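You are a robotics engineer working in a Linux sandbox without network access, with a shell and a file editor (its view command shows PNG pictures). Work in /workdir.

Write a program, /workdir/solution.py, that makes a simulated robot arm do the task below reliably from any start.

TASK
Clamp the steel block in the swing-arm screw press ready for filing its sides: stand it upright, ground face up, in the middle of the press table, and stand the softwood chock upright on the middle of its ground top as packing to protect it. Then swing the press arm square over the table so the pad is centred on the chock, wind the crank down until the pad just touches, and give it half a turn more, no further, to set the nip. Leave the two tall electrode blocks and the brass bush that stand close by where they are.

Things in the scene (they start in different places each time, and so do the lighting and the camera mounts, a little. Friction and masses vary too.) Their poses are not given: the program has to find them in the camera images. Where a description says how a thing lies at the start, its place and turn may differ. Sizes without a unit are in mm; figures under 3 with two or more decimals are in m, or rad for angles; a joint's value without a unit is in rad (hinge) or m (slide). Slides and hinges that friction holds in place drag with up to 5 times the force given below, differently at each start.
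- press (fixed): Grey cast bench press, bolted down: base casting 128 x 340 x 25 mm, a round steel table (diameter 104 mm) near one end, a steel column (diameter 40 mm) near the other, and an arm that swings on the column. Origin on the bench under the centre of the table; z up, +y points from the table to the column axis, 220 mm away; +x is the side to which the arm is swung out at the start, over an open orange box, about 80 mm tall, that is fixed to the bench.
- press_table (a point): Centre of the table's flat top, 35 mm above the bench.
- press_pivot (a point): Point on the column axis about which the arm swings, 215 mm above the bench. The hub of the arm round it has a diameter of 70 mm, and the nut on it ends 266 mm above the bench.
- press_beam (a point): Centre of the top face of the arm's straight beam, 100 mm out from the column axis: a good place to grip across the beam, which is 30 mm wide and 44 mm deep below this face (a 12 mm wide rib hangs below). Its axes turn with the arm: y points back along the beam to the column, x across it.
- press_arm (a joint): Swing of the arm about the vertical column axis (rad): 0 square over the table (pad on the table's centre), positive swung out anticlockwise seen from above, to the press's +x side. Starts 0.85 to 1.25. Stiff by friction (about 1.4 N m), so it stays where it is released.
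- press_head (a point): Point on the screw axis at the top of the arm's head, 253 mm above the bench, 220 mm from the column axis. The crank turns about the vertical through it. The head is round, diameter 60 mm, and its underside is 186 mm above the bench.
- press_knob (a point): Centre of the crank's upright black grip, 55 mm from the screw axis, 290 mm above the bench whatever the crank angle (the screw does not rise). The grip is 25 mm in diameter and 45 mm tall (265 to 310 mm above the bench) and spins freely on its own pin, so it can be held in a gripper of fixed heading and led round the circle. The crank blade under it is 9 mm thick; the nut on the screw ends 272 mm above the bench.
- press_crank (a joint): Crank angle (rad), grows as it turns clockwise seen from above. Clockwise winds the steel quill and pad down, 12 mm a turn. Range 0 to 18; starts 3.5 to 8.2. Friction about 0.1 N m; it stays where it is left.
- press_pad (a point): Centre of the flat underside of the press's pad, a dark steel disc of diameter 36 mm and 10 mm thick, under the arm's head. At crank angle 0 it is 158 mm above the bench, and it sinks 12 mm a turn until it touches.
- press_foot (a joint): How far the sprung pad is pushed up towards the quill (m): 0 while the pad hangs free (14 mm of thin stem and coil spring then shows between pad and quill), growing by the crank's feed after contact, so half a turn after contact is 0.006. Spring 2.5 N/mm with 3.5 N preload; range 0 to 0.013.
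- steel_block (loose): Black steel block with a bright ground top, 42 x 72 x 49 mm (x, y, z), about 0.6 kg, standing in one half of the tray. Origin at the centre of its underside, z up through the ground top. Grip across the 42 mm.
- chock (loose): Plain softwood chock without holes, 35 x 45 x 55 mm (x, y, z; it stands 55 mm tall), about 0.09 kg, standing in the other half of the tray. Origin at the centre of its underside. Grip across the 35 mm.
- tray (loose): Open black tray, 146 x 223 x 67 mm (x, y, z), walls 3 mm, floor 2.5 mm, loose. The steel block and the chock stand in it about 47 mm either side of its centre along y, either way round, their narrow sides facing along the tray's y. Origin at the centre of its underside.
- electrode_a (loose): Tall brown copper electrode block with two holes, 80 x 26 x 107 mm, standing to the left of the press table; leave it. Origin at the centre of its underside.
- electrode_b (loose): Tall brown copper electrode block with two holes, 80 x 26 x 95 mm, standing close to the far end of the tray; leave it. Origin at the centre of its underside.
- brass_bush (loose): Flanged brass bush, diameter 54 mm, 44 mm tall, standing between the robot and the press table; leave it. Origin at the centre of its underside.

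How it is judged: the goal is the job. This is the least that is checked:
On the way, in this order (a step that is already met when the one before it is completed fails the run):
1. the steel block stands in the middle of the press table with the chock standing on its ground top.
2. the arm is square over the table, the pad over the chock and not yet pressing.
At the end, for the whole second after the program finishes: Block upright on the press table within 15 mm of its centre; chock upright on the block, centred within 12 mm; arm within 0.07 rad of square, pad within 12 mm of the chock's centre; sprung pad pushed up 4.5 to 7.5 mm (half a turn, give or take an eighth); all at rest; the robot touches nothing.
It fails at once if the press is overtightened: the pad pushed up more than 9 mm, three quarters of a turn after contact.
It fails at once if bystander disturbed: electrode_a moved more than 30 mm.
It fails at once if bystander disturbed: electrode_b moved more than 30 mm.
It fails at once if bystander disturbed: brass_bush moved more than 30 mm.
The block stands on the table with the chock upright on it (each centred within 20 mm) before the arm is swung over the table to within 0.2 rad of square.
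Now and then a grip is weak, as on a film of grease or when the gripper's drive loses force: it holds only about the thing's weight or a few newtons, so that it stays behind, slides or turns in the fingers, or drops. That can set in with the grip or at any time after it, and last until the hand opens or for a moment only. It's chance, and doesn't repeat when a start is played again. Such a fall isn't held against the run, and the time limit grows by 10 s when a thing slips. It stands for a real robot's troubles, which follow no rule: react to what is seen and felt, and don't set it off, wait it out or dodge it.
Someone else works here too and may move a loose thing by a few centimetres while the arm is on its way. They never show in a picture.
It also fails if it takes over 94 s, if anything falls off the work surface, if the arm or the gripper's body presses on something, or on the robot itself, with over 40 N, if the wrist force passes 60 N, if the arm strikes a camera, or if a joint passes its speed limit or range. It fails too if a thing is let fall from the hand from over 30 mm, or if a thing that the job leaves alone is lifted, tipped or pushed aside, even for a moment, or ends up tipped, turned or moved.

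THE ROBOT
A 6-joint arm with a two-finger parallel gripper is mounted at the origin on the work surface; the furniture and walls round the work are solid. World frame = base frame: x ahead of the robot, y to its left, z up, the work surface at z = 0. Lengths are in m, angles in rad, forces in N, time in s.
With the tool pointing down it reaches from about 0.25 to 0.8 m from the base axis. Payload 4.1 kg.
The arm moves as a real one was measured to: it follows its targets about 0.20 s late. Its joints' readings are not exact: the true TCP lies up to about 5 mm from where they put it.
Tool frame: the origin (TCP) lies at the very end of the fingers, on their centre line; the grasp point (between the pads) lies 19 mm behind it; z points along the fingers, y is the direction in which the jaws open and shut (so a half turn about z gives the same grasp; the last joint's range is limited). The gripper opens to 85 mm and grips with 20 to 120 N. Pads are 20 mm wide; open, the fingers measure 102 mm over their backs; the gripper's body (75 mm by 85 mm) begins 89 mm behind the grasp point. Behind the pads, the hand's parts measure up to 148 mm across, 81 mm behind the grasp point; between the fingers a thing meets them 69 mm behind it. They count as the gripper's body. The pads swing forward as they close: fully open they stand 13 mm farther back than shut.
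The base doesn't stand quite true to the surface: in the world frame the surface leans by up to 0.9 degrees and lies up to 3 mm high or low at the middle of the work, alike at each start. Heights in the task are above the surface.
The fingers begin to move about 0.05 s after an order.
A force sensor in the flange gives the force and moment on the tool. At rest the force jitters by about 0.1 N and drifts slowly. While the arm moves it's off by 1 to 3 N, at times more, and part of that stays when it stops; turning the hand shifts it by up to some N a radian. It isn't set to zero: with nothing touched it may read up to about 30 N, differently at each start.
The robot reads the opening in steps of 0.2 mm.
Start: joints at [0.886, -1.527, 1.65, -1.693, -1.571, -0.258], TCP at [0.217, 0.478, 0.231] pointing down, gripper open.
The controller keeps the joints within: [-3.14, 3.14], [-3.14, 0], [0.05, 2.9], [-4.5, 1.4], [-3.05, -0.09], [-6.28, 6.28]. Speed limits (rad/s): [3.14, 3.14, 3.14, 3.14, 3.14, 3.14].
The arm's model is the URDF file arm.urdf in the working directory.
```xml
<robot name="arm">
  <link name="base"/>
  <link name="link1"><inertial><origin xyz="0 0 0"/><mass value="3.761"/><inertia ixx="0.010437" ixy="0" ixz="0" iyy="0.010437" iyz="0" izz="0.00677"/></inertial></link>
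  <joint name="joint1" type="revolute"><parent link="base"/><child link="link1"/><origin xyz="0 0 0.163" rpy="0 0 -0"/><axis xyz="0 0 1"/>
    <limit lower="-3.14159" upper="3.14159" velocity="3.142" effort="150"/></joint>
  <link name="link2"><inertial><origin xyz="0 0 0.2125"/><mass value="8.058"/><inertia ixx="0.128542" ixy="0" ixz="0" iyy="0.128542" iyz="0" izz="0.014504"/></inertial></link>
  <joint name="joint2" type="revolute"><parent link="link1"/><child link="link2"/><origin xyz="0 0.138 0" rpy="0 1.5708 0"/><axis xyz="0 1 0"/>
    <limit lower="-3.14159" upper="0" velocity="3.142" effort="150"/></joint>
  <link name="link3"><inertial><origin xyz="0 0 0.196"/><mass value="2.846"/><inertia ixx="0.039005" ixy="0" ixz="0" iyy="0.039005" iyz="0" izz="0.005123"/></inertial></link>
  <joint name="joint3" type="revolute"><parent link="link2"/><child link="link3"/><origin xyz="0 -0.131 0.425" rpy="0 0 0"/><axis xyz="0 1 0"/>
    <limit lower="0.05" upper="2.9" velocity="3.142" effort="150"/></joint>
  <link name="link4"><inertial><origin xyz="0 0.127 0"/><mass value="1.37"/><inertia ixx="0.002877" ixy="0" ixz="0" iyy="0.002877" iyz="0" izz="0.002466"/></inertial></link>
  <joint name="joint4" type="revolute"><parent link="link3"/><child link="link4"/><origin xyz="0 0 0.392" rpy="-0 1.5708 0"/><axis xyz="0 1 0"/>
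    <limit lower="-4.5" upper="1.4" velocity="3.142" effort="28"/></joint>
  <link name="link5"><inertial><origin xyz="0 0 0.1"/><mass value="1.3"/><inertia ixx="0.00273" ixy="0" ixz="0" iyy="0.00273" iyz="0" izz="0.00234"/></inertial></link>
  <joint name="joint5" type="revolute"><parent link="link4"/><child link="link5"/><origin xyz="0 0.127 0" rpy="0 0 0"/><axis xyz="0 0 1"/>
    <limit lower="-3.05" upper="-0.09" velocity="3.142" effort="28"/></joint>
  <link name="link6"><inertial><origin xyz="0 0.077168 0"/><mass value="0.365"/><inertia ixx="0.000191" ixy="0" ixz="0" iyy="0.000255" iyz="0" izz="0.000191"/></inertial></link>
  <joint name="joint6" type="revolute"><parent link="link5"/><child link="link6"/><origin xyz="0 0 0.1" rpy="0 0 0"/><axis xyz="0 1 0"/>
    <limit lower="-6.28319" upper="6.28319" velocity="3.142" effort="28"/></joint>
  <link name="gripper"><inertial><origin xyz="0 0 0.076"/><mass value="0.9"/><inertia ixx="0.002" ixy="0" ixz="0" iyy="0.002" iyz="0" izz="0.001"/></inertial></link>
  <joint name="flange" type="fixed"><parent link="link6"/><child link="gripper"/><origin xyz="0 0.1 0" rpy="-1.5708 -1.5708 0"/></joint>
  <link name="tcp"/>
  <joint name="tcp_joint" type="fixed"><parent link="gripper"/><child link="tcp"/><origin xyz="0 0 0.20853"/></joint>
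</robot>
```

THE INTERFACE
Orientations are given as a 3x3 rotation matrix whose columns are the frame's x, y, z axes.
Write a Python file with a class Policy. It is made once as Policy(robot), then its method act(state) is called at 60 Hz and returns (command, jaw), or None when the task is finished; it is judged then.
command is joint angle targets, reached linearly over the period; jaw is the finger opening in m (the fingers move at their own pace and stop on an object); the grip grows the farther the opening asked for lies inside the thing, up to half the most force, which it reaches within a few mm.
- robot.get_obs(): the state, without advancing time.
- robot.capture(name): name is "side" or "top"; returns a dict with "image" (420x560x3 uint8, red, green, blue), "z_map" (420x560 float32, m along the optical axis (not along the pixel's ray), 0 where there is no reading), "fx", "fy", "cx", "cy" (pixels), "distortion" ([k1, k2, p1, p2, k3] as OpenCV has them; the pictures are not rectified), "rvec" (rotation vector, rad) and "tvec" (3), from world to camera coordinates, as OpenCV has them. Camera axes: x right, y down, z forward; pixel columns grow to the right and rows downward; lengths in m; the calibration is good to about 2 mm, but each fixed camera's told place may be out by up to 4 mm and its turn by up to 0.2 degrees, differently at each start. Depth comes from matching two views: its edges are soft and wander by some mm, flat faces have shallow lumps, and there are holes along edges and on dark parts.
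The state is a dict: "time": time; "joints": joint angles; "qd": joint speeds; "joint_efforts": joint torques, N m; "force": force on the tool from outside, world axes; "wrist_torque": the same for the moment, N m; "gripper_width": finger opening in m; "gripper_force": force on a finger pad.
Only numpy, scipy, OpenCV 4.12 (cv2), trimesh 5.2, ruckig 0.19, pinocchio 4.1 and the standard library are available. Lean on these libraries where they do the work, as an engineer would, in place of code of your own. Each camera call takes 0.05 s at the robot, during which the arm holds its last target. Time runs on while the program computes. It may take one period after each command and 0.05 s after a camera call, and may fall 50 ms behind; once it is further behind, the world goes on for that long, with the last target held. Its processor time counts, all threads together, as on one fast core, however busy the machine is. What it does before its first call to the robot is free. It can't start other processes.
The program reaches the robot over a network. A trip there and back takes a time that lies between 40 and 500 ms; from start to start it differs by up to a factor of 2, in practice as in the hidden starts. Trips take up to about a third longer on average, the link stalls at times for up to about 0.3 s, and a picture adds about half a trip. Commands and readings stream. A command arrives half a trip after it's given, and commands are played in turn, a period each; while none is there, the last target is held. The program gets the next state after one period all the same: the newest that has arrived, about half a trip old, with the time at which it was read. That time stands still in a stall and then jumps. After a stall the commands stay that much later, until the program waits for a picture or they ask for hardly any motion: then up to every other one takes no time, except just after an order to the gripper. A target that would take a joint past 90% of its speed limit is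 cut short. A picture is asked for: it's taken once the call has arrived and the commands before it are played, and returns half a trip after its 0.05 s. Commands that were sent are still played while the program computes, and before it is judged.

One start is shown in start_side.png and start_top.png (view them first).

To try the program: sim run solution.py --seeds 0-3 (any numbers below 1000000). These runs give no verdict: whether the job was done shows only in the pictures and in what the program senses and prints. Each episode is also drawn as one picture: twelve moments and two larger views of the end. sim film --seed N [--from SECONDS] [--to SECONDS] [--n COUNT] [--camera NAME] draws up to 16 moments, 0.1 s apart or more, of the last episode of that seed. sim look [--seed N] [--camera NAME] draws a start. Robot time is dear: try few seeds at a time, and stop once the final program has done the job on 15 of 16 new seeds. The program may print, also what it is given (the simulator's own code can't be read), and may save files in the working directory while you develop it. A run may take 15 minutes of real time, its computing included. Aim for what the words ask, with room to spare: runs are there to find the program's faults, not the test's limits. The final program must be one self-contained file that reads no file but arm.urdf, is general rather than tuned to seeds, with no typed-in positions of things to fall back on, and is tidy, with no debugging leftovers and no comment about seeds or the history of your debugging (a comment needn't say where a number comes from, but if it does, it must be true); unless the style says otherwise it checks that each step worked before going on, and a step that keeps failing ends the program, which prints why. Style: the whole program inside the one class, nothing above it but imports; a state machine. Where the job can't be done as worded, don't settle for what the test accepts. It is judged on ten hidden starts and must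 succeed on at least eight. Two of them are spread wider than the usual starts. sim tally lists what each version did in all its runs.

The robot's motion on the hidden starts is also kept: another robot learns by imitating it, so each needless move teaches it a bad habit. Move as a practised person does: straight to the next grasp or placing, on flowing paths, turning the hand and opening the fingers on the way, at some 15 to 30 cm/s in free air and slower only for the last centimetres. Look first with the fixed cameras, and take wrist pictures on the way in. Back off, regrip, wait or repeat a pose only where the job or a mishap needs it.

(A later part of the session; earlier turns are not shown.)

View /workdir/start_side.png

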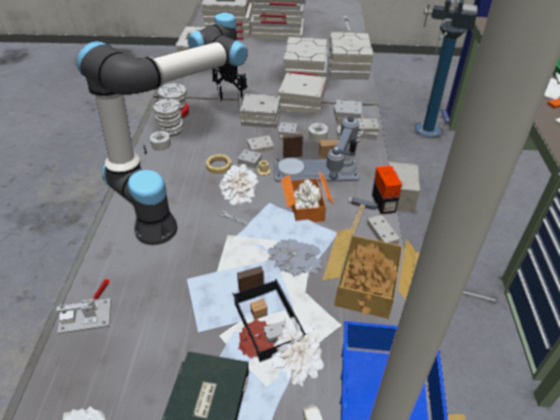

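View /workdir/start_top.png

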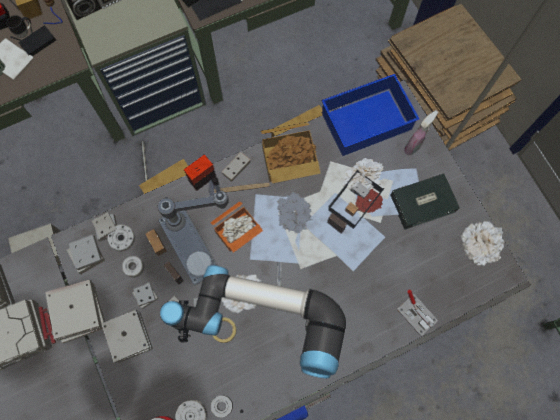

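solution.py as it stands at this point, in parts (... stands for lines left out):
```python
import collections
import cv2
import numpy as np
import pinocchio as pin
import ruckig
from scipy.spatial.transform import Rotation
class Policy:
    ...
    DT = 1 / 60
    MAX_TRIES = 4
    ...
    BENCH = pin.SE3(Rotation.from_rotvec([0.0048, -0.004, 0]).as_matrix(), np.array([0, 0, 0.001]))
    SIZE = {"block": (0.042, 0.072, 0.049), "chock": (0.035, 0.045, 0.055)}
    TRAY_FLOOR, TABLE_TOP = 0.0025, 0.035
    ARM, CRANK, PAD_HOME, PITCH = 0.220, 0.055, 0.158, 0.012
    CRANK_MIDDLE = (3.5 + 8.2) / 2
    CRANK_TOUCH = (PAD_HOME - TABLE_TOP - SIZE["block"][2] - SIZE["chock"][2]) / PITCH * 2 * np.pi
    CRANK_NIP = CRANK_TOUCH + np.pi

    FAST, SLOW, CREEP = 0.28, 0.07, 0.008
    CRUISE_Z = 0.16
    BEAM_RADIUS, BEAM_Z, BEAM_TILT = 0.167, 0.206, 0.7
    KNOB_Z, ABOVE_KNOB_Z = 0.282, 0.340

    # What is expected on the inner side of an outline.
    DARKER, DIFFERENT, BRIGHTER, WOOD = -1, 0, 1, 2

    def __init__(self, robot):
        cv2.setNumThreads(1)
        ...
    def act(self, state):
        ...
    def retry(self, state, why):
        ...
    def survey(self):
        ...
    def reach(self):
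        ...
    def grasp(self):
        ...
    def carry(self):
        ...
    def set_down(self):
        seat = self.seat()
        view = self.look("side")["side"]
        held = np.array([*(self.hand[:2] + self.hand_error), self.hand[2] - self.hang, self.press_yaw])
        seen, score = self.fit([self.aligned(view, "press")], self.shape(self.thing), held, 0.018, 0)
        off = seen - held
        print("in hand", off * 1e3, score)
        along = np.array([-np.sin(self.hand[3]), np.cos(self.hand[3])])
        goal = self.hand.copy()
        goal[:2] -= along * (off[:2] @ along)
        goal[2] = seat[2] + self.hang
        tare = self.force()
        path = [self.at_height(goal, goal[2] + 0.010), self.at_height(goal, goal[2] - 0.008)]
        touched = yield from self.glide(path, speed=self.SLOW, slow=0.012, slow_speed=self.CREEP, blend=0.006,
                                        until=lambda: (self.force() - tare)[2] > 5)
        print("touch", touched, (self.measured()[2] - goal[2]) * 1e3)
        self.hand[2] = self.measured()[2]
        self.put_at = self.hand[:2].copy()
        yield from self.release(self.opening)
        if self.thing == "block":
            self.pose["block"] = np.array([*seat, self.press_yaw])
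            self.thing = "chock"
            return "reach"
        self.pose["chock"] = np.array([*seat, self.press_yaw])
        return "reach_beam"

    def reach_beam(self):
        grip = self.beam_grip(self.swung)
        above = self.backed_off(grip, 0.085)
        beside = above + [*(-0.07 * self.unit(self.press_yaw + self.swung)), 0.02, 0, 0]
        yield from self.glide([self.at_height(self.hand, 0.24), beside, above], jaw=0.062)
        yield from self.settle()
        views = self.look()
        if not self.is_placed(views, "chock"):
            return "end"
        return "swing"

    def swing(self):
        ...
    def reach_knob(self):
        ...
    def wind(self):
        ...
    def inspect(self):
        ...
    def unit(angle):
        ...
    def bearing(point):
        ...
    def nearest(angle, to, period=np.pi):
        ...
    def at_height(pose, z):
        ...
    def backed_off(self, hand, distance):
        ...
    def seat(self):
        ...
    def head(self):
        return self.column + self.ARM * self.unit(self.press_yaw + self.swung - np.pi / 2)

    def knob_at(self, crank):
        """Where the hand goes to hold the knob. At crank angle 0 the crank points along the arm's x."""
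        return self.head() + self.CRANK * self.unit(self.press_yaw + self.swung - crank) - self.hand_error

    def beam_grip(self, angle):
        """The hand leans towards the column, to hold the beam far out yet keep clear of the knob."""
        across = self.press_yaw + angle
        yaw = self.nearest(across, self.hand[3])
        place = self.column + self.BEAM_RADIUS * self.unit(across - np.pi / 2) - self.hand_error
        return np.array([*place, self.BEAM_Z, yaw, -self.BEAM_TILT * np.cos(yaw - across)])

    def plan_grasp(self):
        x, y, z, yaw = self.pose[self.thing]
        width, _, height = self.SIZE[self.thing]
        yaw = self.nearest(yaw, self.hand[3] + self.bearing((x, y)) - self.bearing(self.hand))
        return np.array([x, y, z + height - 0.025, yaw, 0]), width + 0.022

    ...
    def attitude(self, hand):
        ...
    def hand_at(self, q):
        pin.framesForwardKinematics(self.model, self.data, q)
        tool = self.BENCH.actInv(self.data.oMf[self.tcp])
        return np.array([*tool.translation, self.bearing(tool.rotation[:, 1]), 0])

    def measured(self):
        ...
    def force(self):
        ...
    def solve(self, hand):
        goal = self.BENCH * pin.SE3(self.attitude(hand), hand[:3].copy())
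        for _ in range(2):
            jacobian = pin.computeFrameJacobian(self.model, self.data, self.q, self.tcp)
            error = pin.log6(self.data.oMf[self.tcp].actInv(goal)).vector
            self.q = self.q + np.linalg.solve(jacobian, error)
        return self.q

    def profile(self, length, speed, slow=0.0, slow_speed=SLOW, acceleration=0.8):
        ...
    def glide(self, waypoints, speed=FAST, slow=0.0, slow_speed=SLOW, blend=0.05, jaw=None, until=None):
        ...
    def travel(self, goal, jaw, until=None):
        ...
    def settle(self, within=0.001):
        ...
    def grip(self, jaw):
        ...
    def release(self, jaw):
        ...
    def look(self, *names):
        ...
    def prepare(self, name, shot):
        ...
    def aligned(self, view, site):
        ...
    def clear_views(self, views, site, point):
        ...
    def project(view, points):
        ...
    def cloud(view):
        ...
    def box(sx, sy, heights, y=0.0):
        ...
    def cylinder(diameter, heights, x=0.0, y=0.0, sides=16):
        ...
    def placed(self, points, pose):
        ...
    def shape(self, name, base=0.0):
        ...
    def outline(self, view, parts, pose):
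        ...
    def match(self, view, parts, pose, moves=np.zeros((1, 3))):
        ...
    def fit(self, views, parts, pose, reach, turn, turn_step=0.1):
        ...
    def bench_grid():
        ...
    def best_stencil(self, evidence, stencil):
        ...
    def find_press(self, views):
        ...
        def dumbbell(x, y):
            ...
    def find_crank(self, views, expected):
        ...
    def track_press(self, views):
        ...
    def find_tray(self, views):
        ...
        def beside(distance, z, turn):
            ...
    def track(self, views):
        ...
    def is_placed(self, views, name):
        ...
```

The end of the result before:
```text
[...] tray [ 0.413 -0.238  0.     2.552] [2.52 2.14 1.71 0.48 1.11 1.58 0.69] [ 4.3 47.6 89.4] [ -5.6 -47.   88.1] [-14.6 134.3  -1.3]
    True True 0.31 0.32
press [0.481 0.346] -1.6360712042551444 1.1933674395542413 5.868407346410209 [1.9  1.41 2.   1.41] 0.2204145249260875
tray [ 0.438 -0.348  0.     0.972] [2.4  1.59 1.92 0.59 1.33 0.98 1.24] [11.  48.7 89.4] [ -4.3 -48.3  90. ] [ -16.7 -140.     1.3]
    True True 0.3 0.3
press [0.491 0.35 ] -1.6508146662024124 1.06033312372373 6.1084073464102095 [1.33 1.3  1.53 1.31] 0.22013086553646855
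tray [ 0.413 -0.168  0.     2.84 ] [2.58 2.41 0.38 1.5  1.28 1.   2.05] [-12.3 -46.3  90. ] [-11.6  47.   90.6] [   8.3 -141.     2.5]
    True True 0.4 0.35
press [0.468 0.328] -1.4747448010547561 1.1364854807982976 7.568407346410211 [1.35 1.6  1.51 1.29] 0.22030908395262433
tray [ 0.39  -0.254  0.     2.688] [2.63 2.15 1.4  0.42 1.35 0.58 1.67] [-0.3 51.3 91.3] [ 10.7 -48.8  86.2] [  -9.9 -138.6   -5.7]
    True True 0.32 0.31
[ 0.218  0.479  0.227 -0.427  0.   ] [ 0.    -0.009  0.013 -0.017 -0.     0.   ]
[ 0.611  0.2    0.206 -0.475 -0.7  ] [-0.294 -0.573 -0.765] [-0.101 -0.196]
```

```bash
cd /workdir; python3 - <<'E'
t=open('solution.py').read()
t=t.replace("goal = self.BENCH * pin.SE3(self.attitude(hand), hand[:3].copy())","goal = pin.SE3(self.attitude(hand), self.BENCH.act(hand[:3].copy()))")
t=t.replace("""        tool = self.BENCH.actInv(self.data.oMf[self.tcp])
        return np.array([*tool.translation, self""","""        tool = self.data.oMf[self.tcp]
        return np.array([*self.BENCH.actInv(tool.translation), self""")
open('solution.py','w').write(t)
E
cat solution.py tail.py > dev.py; time sim run dev.py --seeds 0
```

```text
seed 0: stopped at 2.21 s: the force at the wrist passed 60 N (2.21 s, 0.67 s of it while the program computed)
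  peaks (forces smoothed over 0.04 s; joint_speed as a share of its limit): {'wrist_N': 254.31, 'joint_speed': 0.89}
  printed:
    LOG /workdir/logs/1799217648_1474.pkl
    0.00 survey
    press [0.496 0.335] -1.5815756542931176 1.108871889592213 7.848407346410211 [1.9  1.68 1.73 1.37] 0.2207548775651584
    tray [ 0.453 -0.236  0.     1.828] [2.73 2.47 0.66 1.87 1.32 0.54 1.69] [  7.7 -49.5  84.9] [-6.4 45.3 93.2] [  10.8 -144.9   -5.1]
    0.32 reach
seed 0 drawn, picture: /workdir/pics/film_25_0.png
1 run

real	0m9.409s
user	0m0.027s
sys	0m0.004s
```

```bash
cd /workdir; cat > off2.py <<'E'
import sys,time,pickle,glob,numpy as np
np.set_printoptions(precision=3, suppress=True, linewidth=200)
from solution import Policy
d=pickle.load(open(sorted(glob.glob('data/g*.pkl'))[1],'rb'))
class R:
    def capture(s,n): return d[n][0]
p=Policy(R()); st=dict(d['state']); Q=[]
for i in range(4000):
    r=p.act(st)
    if r is None: break
    st['joints']=r[0].copy(); st['gripper_width']=r[1]+(.008 if r[1]<.04 else 0); st['gripper_force']=10
    if Q and (i<6 or i%30==0): print(i,p.state,p.hand,(r[0]-Q[-1])*60)
    Q.append(r[0].copy())
print(abs(np.diff(Q,axis=0)).max(0)*60)
E
python3 off2.py | head -40
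```

```text
press [0.497 0.335] -1.581938034364311 1.1081231585522957 7.828407346410211 [1.9  1.68 1.72 1.37] 0.22058030470227444
tray [ 0.453 -0.236  0.     1.828] [2.73 2.47 0.67 1.88 1.33 0.54 1.7 ] [  8.1 -49.2  84.9] [-6.4 45.3 93.2] [  10.8 -144.9   -5.1]
1 reach [ 0.218  0.479  0.227 -0.427  0.   ] [-0.001 -0.014  0.02  -0.025  0.001  0.   ]
2 reach [ 0.218  0.479  0.227 -0.427  0.   ] [-0.007 -0.021  0.028 -0.026  0.001  0.006]
3 reach [ 0.218  0.479  0.227 -0.427  0.   ] [-0.023 -0.039  0.049 -0.029  0.001  0.021]
4 reach [ 0.218  0.479  0.227 -0.428  0.   ] [-0.053 -0.074  0.09  -0.035  0.001  0.051]
5 reach [ 0.218  0.478  0.227 -0.428  0.   ] [-0.103 -0.132  0.158 -0.045  0.001  0.1  ]
30 reach [ 0.234  0.417  0.221 -0.629  0.   ] [-10.58   10.118 -27.179  17.182   0.041  13.638]
60 reach [ 0.265  0.3    0.211 -1.013  0.   ] [-80.293  11.117 -53.351  43.317 -79.556  58.835]
90 reach [ 0.296  0.183  0.2   -1.397  0.   ] [  56.567  220.564 -164.496  482.547  -20.877  657.652]
120 reach [ 0.327  0.066  0.189 -1.782  0.   ] [-171.742  -34.51    43.258  -56.965  135.731  285.936]
150 reach [ 0.358 -0.052  0.178 -2.166  0.   ] [ 1617.342  3958.537   277.453 -3009.406   856.791  1559.962]
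180 reach [ 0.389 -0.169  0.168 -2.551  0.   ] [-1191.85    422.367   184.664   474.133  -613.742 -1374.884]
210 reach [ 0.411 -0.253  0.132 -2.829  0.   ] [-237.968 -260.918  -87.459   75.663  -36.761  700.82 ]
240 reach [ 0.411 -0.253  0.125 -2.829  0.   ] [  103.507   -32.346  -205.629  1862.843   -61.603 -1615.896]
270 reach [ 0.411 -0.253  0.125 -2.829  0.   ] [  16.232 -479.03  1264.489 -780.483   -1.686  230.813]
track 2 [0. 0. 0. 0.] 1.3287163972854614 [0. 0. 0. 0.] 1.3287163972854614
300 grasp [ 0.411 -0.253  0.102 -2.829  0.   ] [ 27.819  35.342 -26.902 -13.534  -0.164 171.247]
330 grasp [ 0.411 -0.253  0.041 -2.829  0.   ] [ 48.69  -27.38    8.54   28.286 -47.866 152.431]
360 grasp [ 0.411 -0.253  0.027 -2.829  0.   ] [  454.11   1466.372     7.816 -1134.202  -698.236  -100.283]
390 grasp [ 0.411 -0.253  0.027 -2.829  0.   ] [ 178.733 -162.714  355.87   -35.574  117.817 -101.041]
420 carry [ 0.411 -0.253  0.027 -2.829  0.   ] [ 1044.254  -626.035   140.986   806.89  -1267.467   727.644]
450 carry [ 0.411 -0.252  0.123 -2.826  0.   ] [ 1057.529  3126.13    808.102  -864.603   508.901 -3019.953]
480 carry [ 0.419 -0.139  0.16  -2.59   0.   ] [ -954.288 -4653.168  -543.027  1686.023   493.644 -3421.19 ]
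510 carry [ 0.427 -0.009  0.16  -2.316  0.   ] [  233.96  -2228.511  -459.361  5132.646    44.448  2583.052]
540 carry [ 0.436  0.122  0.16  -2.042  0.   ] [  294.711  -278.754   868.678 -3132.6     265.649  2680.734]
570 carry [ 0.468  0.249  0.16  -1.77   0.   ] [ -115.28  -1348.201  1550.356 -1725.129   -95.876  1568.134]
600 carry [ 0.497  0.335  0.107 -1.582  0.   ] [  72.544  399.711 -734.265  200.991   25.96   114.538]
630 carry [ 0.497  0.335  0.084 -1.582  0.   ] [ -252.438     1.697  -643.995  2940.717   362.023 -2450.427]
660 carry [ 0.497  0.335  0.084 -1.582  0.   ] [  14.3     30.414   21.136 -128.656  265.471  -58.721]
in hand [-19.522 -19.784   0.      0.   ] 0.6524094343185425
690 set_down [ 0.502  0.335  0.08  -1.582  0.   ] [-160.734 -262.721 -138.926  515.364  136.785  155.579]
720 set_down [ 0.516  0.335  0.062 -1.582  0.   ] [  41.775  275.975   99.314 -210.738 -104.396  -47.117]
750 set_down [ 0.516  0.335  0.058 -1.582  0.   ] [-358.012   35.112 -168.054  668.533 -183.833  459.968]
780 set_down [ 0.516  0.335  0.054 -1.582  0.   ] [  72.195 -243.435 1038.574  772.354   12.118 1553.53 ]
touch False 500.7933090938186
810 reach [ 0.516  0.335  0.56  -1.582  0.   ] [ -450.059  -776.726    60.303   639.329 -1424.24    139.477]
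840 reach [ 0.493  0.279  0.518 -1.726  0.   ] [-182.54   176.338 -108.236 -276.499 -274.32   328.182]
870 reach [ 0.451  0.178  0.444 -1.984  0.   ] [ 19.758 -85.314 188.178 -84.6   149.082 437.614]
900 reach [ 0.449  0.072  0.368 -2.25   0.   ] [ 504.193 -483.911   -4.718 1625.761  146.378 1468.661]
Exception ignored on flushing sys.stdout:
BrokenPipeError: [Errno 32] Broken pipe
```

```bash
cd /workdir; python3 - <<'E'
t=open('solution.py').read()
t=t.replace("""            jacobian = pin.computeFrameJacobian(self.model, self.data, self.q, self.tcp)
            error = pin.log6(self.data.oMf[self.tcp].actInv(goal)).vector
""","""            pin.framesForwardKinematics(self.model, self.data, self.q)
            error = pin.log6(self.data.oMf[self.tcp].actInv(goal)).vector
            jacobian = pin.computeFrameJacobian(self.model, self.data, self.q, self.tcp)
""")
open('solution.py','w').write(t)
E
sed -i 's/,(r\[0\]-Q\[-1\])\*60)/,r[0])/' off2.py; python3 off2.py
```

```text
press [0.497 0.335] -1.581938034364311 1.1081231585522957 7.828407346410211 [1.9  1.68 1.72 1.37] 0.22058030470227444
tray [ 0.453 -0.236  0.     1.828] [2.73 2.47 0.67 1.88 1.33 0.54 1.7 ] [  8.1 -49.2  84.9] [-6.4 45.3 93.2] [  10.8 -144.9   -5.1]
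1 reach [ 0.218  0.479  0.227 -0.427  0.   ] [ 0.886 -1.527  1.65  -1.693 -1.571 -0.258]
2 reach [ 0.218  0.479  0.227 -0.427  0.   ] [ 0.886 -1.527  1.65  -1.693 -1.571 -0.258]
3 reach [ 0.218  0.479  0.227 -0.427  0.   ] [ 0.886 -1.527  1.65  -1.693 -1.571 -0.258]
4 reach [ 0.218  0.479  0.227 -0.428  0.   ] [ 0.885 -1.528  1.65  -1.693 -1.571 -0.258]
5 reach [ 0.218  0.478  0.227 -0.428  0.   ] [ 0.885 -1.528  1.651 -1.694 -1.571 -0.257]
30 reach [ 0.234  0.417  0.221 -0.629  0.   ] [ 0.775 -1.642  1.778 -1.707 -1.571 -0.167]
60 reach [ 0.265  0.3    0.211 -1.013  0.   ] [ 0.505 -1.839  1.967 -1.699 -1.571 -0.053]
90 reach [ 0.296  0.183  0.2   -1.397  0.   ] [ 0.156 -1.982  2.087 -1.676 -1.571 -0.018]
120 reach [ 0.327  0.066  0.189 -1.782  0.   ] [-0.218 -2.021  2.137 -1.687 -1.571 -0.007]
150 reach [ 0.358 -0.052  0.178 -2.166  0.   ] [-0.526 -1.932  2.115 -1.754 -1.571  0.07 ]
180 reach [ 0.389 -0.169  0.168 -2.551  0.   ] [-0.734 -1.751  2.017 -1.837 -1.571  0.246]
210 reach [ 0.411 -0.253  0.132 -2.829  0.   ] [-0.835 -1.57   1.952 -1.952 -1.571  0.422]
track 2 [0. 0. 0. 0.] 1.3287163972854614 [0. 0. 0. 0.] 1.3287163972854614
240 grasp [ 0.411 -0.253  0.102 -2.829  0.   ] [-0.835 -1.539  2.004 -2.036 -1.571  0.423]
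270 grasp [ 0.411 -0.253  0.041 -2.829  0.   ] [-0.834 -1.454  2.094 -2.211 -1.571  0.424]
300 carry [ 0.411 -0.253  0.027 -2.829  0.   ] [-0.834 -1.43   2.111 -2.252 -1.571  0.424]
330 carry [ 0.411 -0.252  0.123 -2.826  0.   ] [-0.834 -1.563  1.969 -1.977 -1.571  0.422]
360 carry [ 0.419 -0.139  0.16  -2.59   0.   ] [-0.632 -1.701  1.995 -1.866 -1.571  0.387]
390 carry [ 0.427 -0.009  0.16  -2.316  0.   ] [-0.341 -1.738  2.025 -1.858 -1.571  0.404]
420 carry [ 0.436  0.122  0.16  -2.042  0.   ] [-0.029 -1.673  1.968 -1.866 -1.571  0.442]
450 carry [ 0.468  0.249  0.16  -1.77   0.   ] [ 0.232 -1.485  1.779 -1.865 -1.571  0.431]
480 carry [ 0.497  0.335  0.107 -1.582  0.   ] [ 0.368 -1.281  1.675 -1.965 -1.571  0.379]
in hand [-19.522 -19.784   0.      0.   ] 0.6524094343185425
510 set_down [ 0.502  0.335  0.08  -1.582  0.   ] [ 0.365 -1.245  1.701 -2.027 -1.571  0.376]
540 set_down [ 0.516  0.335  0.062 -1.582  0.   ] [ 0.356 -1.201  1.688 -2.058 -1.571  0.367]
570 set_down [ 0.516  0.335  0.058 -1.582  0.   ] [ 0.356 -1.196  1.693 -2.068 -1.571  0.367]
600 set_down [ 0.516  0.335  0.054 -1.582  0.   ] [ 0.356 -1.191  1.698 -2.078 -1.571  0.367]
touch False -8.000000000000036
630 reach [ 0.516  0.335  0.051 -1.582  0.   ] [ 0.356 -1.188  1.702 -2.085 -1.571  0.367]
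660 reach [ 0.515  0.333  0.129 -1.587  0.   ] [ 0.353 -1.268  1.596 -1.899 -1.571  0.369]
690 reach [ 0.471  0.226  0.16  -1.861  0.   ] [ 0.187 -1.502  1.798 -1.867 -1.571  0.477]
720 reach [ 0.444  0.103  0.16  -2.174  0.   ] [-0.072 -1.666  1.962 -1.867 -1.571  0.53 ]
750 reach [ 0.466 -0.023  0.16  -2.49   0.   ] [-0.343 -1.638  1.938 -1.871 -1.571  0.576]
780 reach [ 0.487 -0.149  0.16  -2.806  0.   ] [-0.565 -1.53   1.833 -1.874 -1.571  0.671]
810 reach [ 0.499 -0.215  0.126 -2.973  0.   ] [-0.658 -1.422  1.807 -1.955 -1.571  0.744]
track 2 [0. 0. 0. 0.] 1.8811848163604736 [0. 0. 0. 0.] 1.8811848163604736
placed block 2 [-19.903  24.093] 0.4992101490497589 vs hand [-39.202  24.308]
840 grasp [ 0.499 -0.215  0.084 -2.973  0.   ] [-0.658 -1.379  1.872 -2.064 -1.571  0.744]
870 grasp [ 0.499 -0.215  0.038 -2.973  0.   ] [-0.657 -1.319  1.932 -2.184 -1.571  0.745]
900 carry [ 0.499 -0.215  0.041 -2.973  0.   ] [-0.657 -1.322  1.93  -2.179 -1.571  0.745]
930 carry [ 0.495 -0.196  0.154 -2.923  0.   ] [-0.633 -1.471  1.785 -1.885 -1.571  0.719]
960 carry [ 0.473 -0.071  0.16  -2.6    0.   ] [-0.436 -1.607  1.909 -1.873 -1.571  0.594]
990 carry [ 0.451  0.054  0.16  -2.276  0.   ] [-0.183 -1.669  1.965 -1.867 -1.571  0.522]
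1020 carry [ 0.449  0.18   0.16  -1.951  0.   ] [ 0.098 -1.596  1.896 -1.87  -1.571  0.478]
1050 carry [ 0.481  0.302  0.159 -1.637  0.   ] [ 0.322 -1.394  1.678 -1.854 -1.571  0.388]
in hand [-0.088 19.002  0.     0.   ] 0.47448453307151794
1080 set_down [ 0.487  0.323  0.137 -1.582  0.   ] [ 0.355 -1.341  1.67  -1.899 -1.571  0.366]
1110 set_down [ 0.487  0.323  0.117 -1.582  0.   ] [ 0.355 -1.324  1.703 -1.95  -1.571  0.366]
1140 set_down [ 0.487  0.323  0.113 -1.582  0.   ] [ 0.355 -1.32   1.709 -1.96  -1.571  0.366]
1170 set_down [ 0.487  0.323  0.109 -1.582  0.   ] [ 0.355 -1.316  1.715 -1.97  -1.571  0.366]
touch False -8.000000000000117
1200 reach_beam [ 0.487  0.323  0.106 -1.582  0.   ] [ 0.355 -1.314  1.719 -1.976 -1.571  0.366]
1230 reach_beam [ 0.487  0.323  0.198 -1.581 -0.001] [ 0.354 -1.377  1.553 -1.746 -1.57   0.363]
1260 reach_beam [ 0.534  0.29   0.261 -1.135 -0.282] [ 0.294 -1.098  0.976 -1.169 -1.61  -0.136]
1290 reach_beam [ 0.594  0.248  0.285 -0.586 -0.629] [ 0.353 -0.413 -0.277 -0.349 -1.926 -0.534]
1320 reach_beam [ 0.666  0.209  0.271 -0.474 -0.7  ] [  0.312 -23.38   45.886 -23.539  -2.043  -0.652]
1350 reach_beam [ 0.666  0.209  0.271 -0.474 -0.7  ] [  0.312 -25.359  49.204 -24.878  -2.043  -0.652]
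1380 reach_beam [ 0.666  0.209  0.271 -0.474 -0.7  ] [  0.312 -37.428  73.822 -37.427  -2.043  -0.652]
placed chock 2 [-8.079  9.517] 0.280288428068161 vs hand [ 1.838 21.342]
1410 swing [ 0.652  0.183  0.236 -0.474 -0.7  ] [  0.287 -38.061  75.185 -38.169  -2.056  -0.677]
1440 swing [ 0.641  0.161  0.206 -0.474 -0.7  ] [  0.264 -37.853  74.8   -38.002  -2.068  -0.699]
1470 swing [ 0.634  0.164  0.206 -0.523 -0.7  ] [  0.263 -37.863  74.82  -37.99   -2.044  -0.653]
1500 swing [ 0.597  0.193  0.206 -0.806 -0.7  ] [  0.254 -37.922  74.934 -37.95   -1.892  -0.406]
1530 swing [ 0.568  0.234  0.206 -1.105 -0.7  ] [  0.243 -37.961  75.011 -37.933  -1.714  -0.172]
1560 swing [ 0.552  0.281  0.206 -1.401 -0.7  ] [  0.231 -37.964  75.016 -37.923  -1.531   0.047]
1590 swing [ 0.55   0.302  0.206 -1.53  -0.7  ] [  0.226 -37.954  74.994 -37.919  -1.452   0.142]
swing give [0. 0.]
1620 reach_knob [ 0.55   0.311  0.206 -1.582 -0.7  ] [  0.224 -37.95   74.986 -37.92   -1.42    0.181]
1650 reach_knob [ 0.603  0.31   0.279 -1.582 -0.645] [ -8.894 -15.57   44.733 -34.448  -4.397   6.732]
1680 reach_knob [ 0.563  0.31   0.351 -1.582 -0.174] [-454.718  -16.252   72.281 -156.563   52.226  397.733]
1710 reach_knob [ 0.448  0.311  0.341 -1.582 -0.009] [-458.319  263.445   18.407 -361.953   64.399  330.232]
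track press 2 -0.11999999999999983 1.657743 2.3984073464102114
1740 wind [ 0.462  0.322  0.336 -1.582  0.   ] [-458.305  263.395   18.542 -362.048   64.403  330.246]
1770 wind [ 0.543  0.37   0.307 -1.582  0.   ] [-458.281  275.931  -12.624 -343.417   64.403  330.27 ]
1800 wind [ 0.543  0.37   0.282 -1.582  0.   ] [-458.28   282.285  -25.285 -337.111   64.403  330.27 ]
1830 wind [ 0.543  0.37   0.282 -1.582  0.   ] [-458.28   288.469  -56.487 -312.093   64.403  330.27 ]
1860 wind [ 0.543  0.37   0.282 -1.582  0.   ] [-458.28   349.316 -175.092 -254.334   64.403  330.27 ]
1890 wind [ 0.552  0.352  0.282 -1.582  0.   ] [-458.312  357.577 -182.138 -255.55    64.403  330.238]
1920 wind [ 0.543  0.305  0.282 -1.582  0.   ] [-454.803  268.33    17.614 -366.055   64.403  333.748]
1950 wind [ 0.515  0.285  0.282 -1.582  0.   ] [-454.796  268.417   17.504 -366.033   64.403  333.755]
1980 wind [ 0.476  0.288  0.282 -1.582  0.   ] [-454.744  268.497   17.411 -366.019   64.403  333.807]
wind give [0. 0.]
2010 inspect [ 0.465  0.294  0.285 -1.582  0.   ] [-454.722  268.511   17.403 -366.024   64.403  333.829]
2040 inspect [ 0.465  0.294  0.358 -1.582  0.   ] [-454.722  268.49    17.614 -366.215   64.403  333.829]
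track press 2 -0.11999999999999955 1.657743 -2.8615926535897938
placed chock 2 [-32.523  28.021] 0.2987965941429138 vs hand [-22.605  39.846]
[19481.604 13668.773 11780.513 14569.754  1545.709 19416.756]
```

```bash
cd /workdir; python3 - <<'E'
import re
t=open('solution.py').read()
def between(a,b,new):
    global t
    i=t.index(a); j=t.index(b,i); t=t[:i]+new+t[j:]
t=t.replace("""    BEAM_RADIUS, BEAM_Z, BEAM_TILT = 0.167, 0.206, 0.7
    KNOB_Z, ABOVE_KNOB_Z = 0.282, 0.340""","""    ARM_Z, KNOB_Z, ABOVE_KNOB_Z = 0.214, 0.282, 0.335""")
between("    def reach_beam","    def wind",'''    def reach_arm(self):
        radius, twist, _, opening = self.plan_arm_grip()
        above = self.at_height(self.on_arm(self.swung, radius, twist), self.ABOVE_KNOB_Z)
        yield from self.glide([self.at_height(self.hand, self.ABOVE_KNOB_Z), above], blend=0.07, jaw=opening)
        yield from self.settle()
        views = self.look()
        if not self.is_placed(views, "chock"):
            return "end"
        return "swing"

    def swing(self):
        radius, twist, width, opening = self.plan_arm_grip()
        print("arm grip", radius, twist, width)
        yield from self.glide([self.on_arm(self.swung, radius, twist)], slow=0.03)
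        yield from self.settle(0.003)
        tare = self.force()
        yield from self.grip(width - 0.003)
        start, give = self.swung, np.zeros(2)
        for s in self.profile(start * radius, 0.12, 0.015, 0.04, 0.25):
            outward = self.unit(self.bearing(self.measured()[:2] - self.column))
            push = self.force() - tare
            give += np.array([push[:2] @ outward, push[2]]) * 0.0002 * self.DT
            self.hand = self.on_arm(start - s / radius, radius + give[0], twist) + [0, 0, give[1], 0, 0]
            yield
        yield from self.settle()
        print("swing give", give * 1e3)
        self.swung = 0.0
        yield from self.release(opening)
        return "reach_knob"

    def reach_knob(self):
        above = np.array([*self.knob_at(self.crank), self.ABOVE_KNOB_Z, self.nearest(self.press_yaw, self.hand[3]), 0])
        yield from self.glide([self.at_height(self.hand, self.ABOVE_KNOB_Z + 0.005), above], blend=0.02)
        self.jaw = 0.055
        yield from self.settle()
        self.track_press(self.look())
        return "wind"

''')
between("    def beam_grip","    def plan_grasp",'''    def plan_arm_grip(self):
        """Radius, twist of the jaws, width and opening for a grip far out on the arm, clear of the knob.

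        The beam is held as near to the head as the knob allows; if the knob hangs over the
        beam, the head is held, with the jaws turned away from the knob.
        """
        across, inward = self.unit(-self.crank)
        if inward < np.sin(0.6):
            return min(0.168, self.ARM - self.CRANK * inward - 0.044), 0.0, 0.030, 0.058
        return self.ARM, -np.sign(across) * max(0.0, 1.08 - np.arcsin(inward)), 0.060, 0.085

    def on_arm(self, angle, radius, twist):
        across = self.press_yaw + angle
        place = self.column + radius * self.unit(across - np.pi / 2) - self.hand_error
        return np.array([*place, self.ARM_Z, self.nearest(across + twist, self.hand[3]), 0])

''')
t=t.replace('"reach_beam"','"reach_arm"')
open('solution.py','w').write(t)
E
python3 off2.py | tail -28; cat solution.py tail.py > dev.py
```

```text
1320 reach_arm [ 0.636  0.164  0.335 -0.506  0.   ] [ 0.045 -1.185  0.95  -1.336 -1.571 -1.02 ]
placed chock 2 [-8.079  9.517] 0.280288428068161 vs hand [ 1.838 21.342]
arm grip 0.168 0.0 0.03
1350 swing [ 0.64   0.159  0.315 -0.474  0.   ] [ 0.037 -1.188  1.006 -1.39  -1.571 -1.06 ]
1380 swing [ 0.64   0.159  0.239 -0.474  0.   ] [ 0.038 -1.203  1.221 -1.589 -1.571 -1.059]
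1410 swing [ 0.64   0.159  0.214 -0.474  0.   ] [ 0.038 -1.199  1.281 -1.653 -1.571 -1.059]
1440 swing [ 0.627  0.167  0.214 -0.568  0.   ] [ 0.051 -1.227  1.32  -1.664 -1.571 -0.951]
1470 swing [ 0.584  0.206  0.214 -0.913  0.   ] [ 0.12  -1.299  1.415 -1.687 -1.571 -0.539]
1500 swing [ 0.557  0.259  0.214 -1.27   0.   ] [ 0.214 -1.312  1.432 -1.691 -1.571 -0.087]
1530 swing [ 0.549  0.297  0.214 -1.502  0.   ] [ 0.279 -1.286  1.398 -1.683 -1.571  0.21 ]
swing give [0. 0.]
1560 swing [ 0.549  0.311  0.214 -1.582  0.   ] [ 0.3   -1.271  1.378 -1.678 -1.571  0.311]
1590 reach_knob [ 0.549  0.311  0.287 -1.582  0.   ] [ 0.3   -1.275  1.195 -1.491 -1.571  0.311]
1620 reach_knob [ 0.461  0.311  0.336 -1.582  0.   ] [ 0.347 -1.451  1.287 -1.407 -1.571  0.359]
track press 2 -0.11999999999999983 1.657743 2.3984073464102114
1650 wind [ 0.451  0.316  0.334 -1.582  0.   ] [ 0.363 -1.466  1.311 -1.415 -1.571  0.374]
1680 wind [ 0.542  0.37   0.315 -1.582  0.   ] [ 0.392 -1.197  1.018 -1.392 -1.571  0.403]
1710 wind [ 0.543  0.37   0.282 -1.582  0.   ] [ 0.392 -1.206  1.116 -1.48  -1.571  0.403]
1740 wind [ 0.55   0.358  0.282 -1.582  0.   ] [ 0.37  -1.209  1.12  -1.482 -1.571  0.382]
1770 wind [ 0.545  0.308  0.282 -1.582  0.   ] [ 0.297 -1.287  1.225 -1.509 -1.571  0.309]
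1800 wind [ 0.52   0.287  0.282 -1.582  0.   ] [ 0.275 -1.369  1.329 -1.531 -1.571  0.286]
1830 wind [ 0.481  0.286  0.282 -1.582  0.   ] [ 0.293 -1.454  1.429 -1.546 -1.571  0.304]
wind give [0. 0.]
1860 inspect [ 0.465  0.294  0.282 -1.582  0.   ] [ 0.316 -1.476  1.453 -1.548 -1.571  0.327]
1890 inspect [ 0.465  0.294  0.349 -1.582  0.   ] [ 0.316 -1.459  1.262 -1.373 -1.571  0.327]
track press 2 -0.11999999999999955 1.657743 -2.8615926535897938
placed chock 2 [-32.523  28.021] 0.2987965941429138 vs hand [-22.605  39.846]
[0.762 0.702 0.874 0.791 0.    1.354]
```

```bash
cd /workdir; time sim run dev.py --seeds 0
```

```text
seed 0: ran (39.79 s, 0.91 s of it while the program computed)
  peaks (forces smoothed over 0.04 s; joint_speed as a share of its limit): {'wrist_N': 31.09, 'joint_speed': 0.43}
  printed:
    LOG /workdir/logs/1799217751_1580.pkl
    0.00 survey
    press [0.496 0.335] -1.5807735968408383 1.1080698321399343 7.848407346410211 [1.9  1.68 1.74 1.37] 0.22084785012201455
    tray [ 0.453 -0.236  0.     1.828] [2.73 2.47 0.66 1.89 1.33 0.54 1.7 ] [  8.1 -49.2  84.9] [-6.4 45.3 93.2] [  11.1 -144.9   -5.1]
    0.31 reach
    track 1 [ 0.708 -2.188  0.     0.   ] 1.1342910528182983 [-34.73  -30.058   0.    -11.111] 1.2280175685882568
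    4.78 grasp
    6.69 carry
    in hand [0.32  1.997 0.    0.   ] 1.103676199913025
    10.39 set_down
    touch True 0.5403767012968699
    11.82 reach
    track 1 [ 0.464 -0.935  0.     0.   ] 1.809597134590149 [  0.465  -0.945   0.    -33.333] 1.8208519220352173
    placed block 2 [0.839 5.387] 0.8654528856277466 vs hand [1.139 5.384]
    15.16 grasp
    17.18 carry
    in hand [ 0.95 -5.01  0.    0.  ] 1.385807752609253
    20.56 set_down
    touch True 0.6098188823177586
    22.02 reach_arm
    placed chock 2 [ 0.779 -1.311] 1.8620829582214355 vs hand [1.414 1.381]
    arm grip 0.168 0.0 0.03
    24.50 swing
    swing give [5.659 2.183]
    29.57 reach_knob
    track press 1 0.03500000000000031 1.2772696 0.01840734641020969
    31.29 wind
    wind give [ 2.196 -0.586]
    37.04 inspect
    track press 2 0.0500000000000006 2.377074 -0.04159265358978992
    placed chock 2 [-0.219 -2.312] 1.0793352127075195 vs hand [0.415 0.379]
    38.08 end
seed 0 drawn, picture: /workdir/pics/film_26_0.png
1 run

real	0m58.612s
user	0m0.037s
sys	0m0.004s
```

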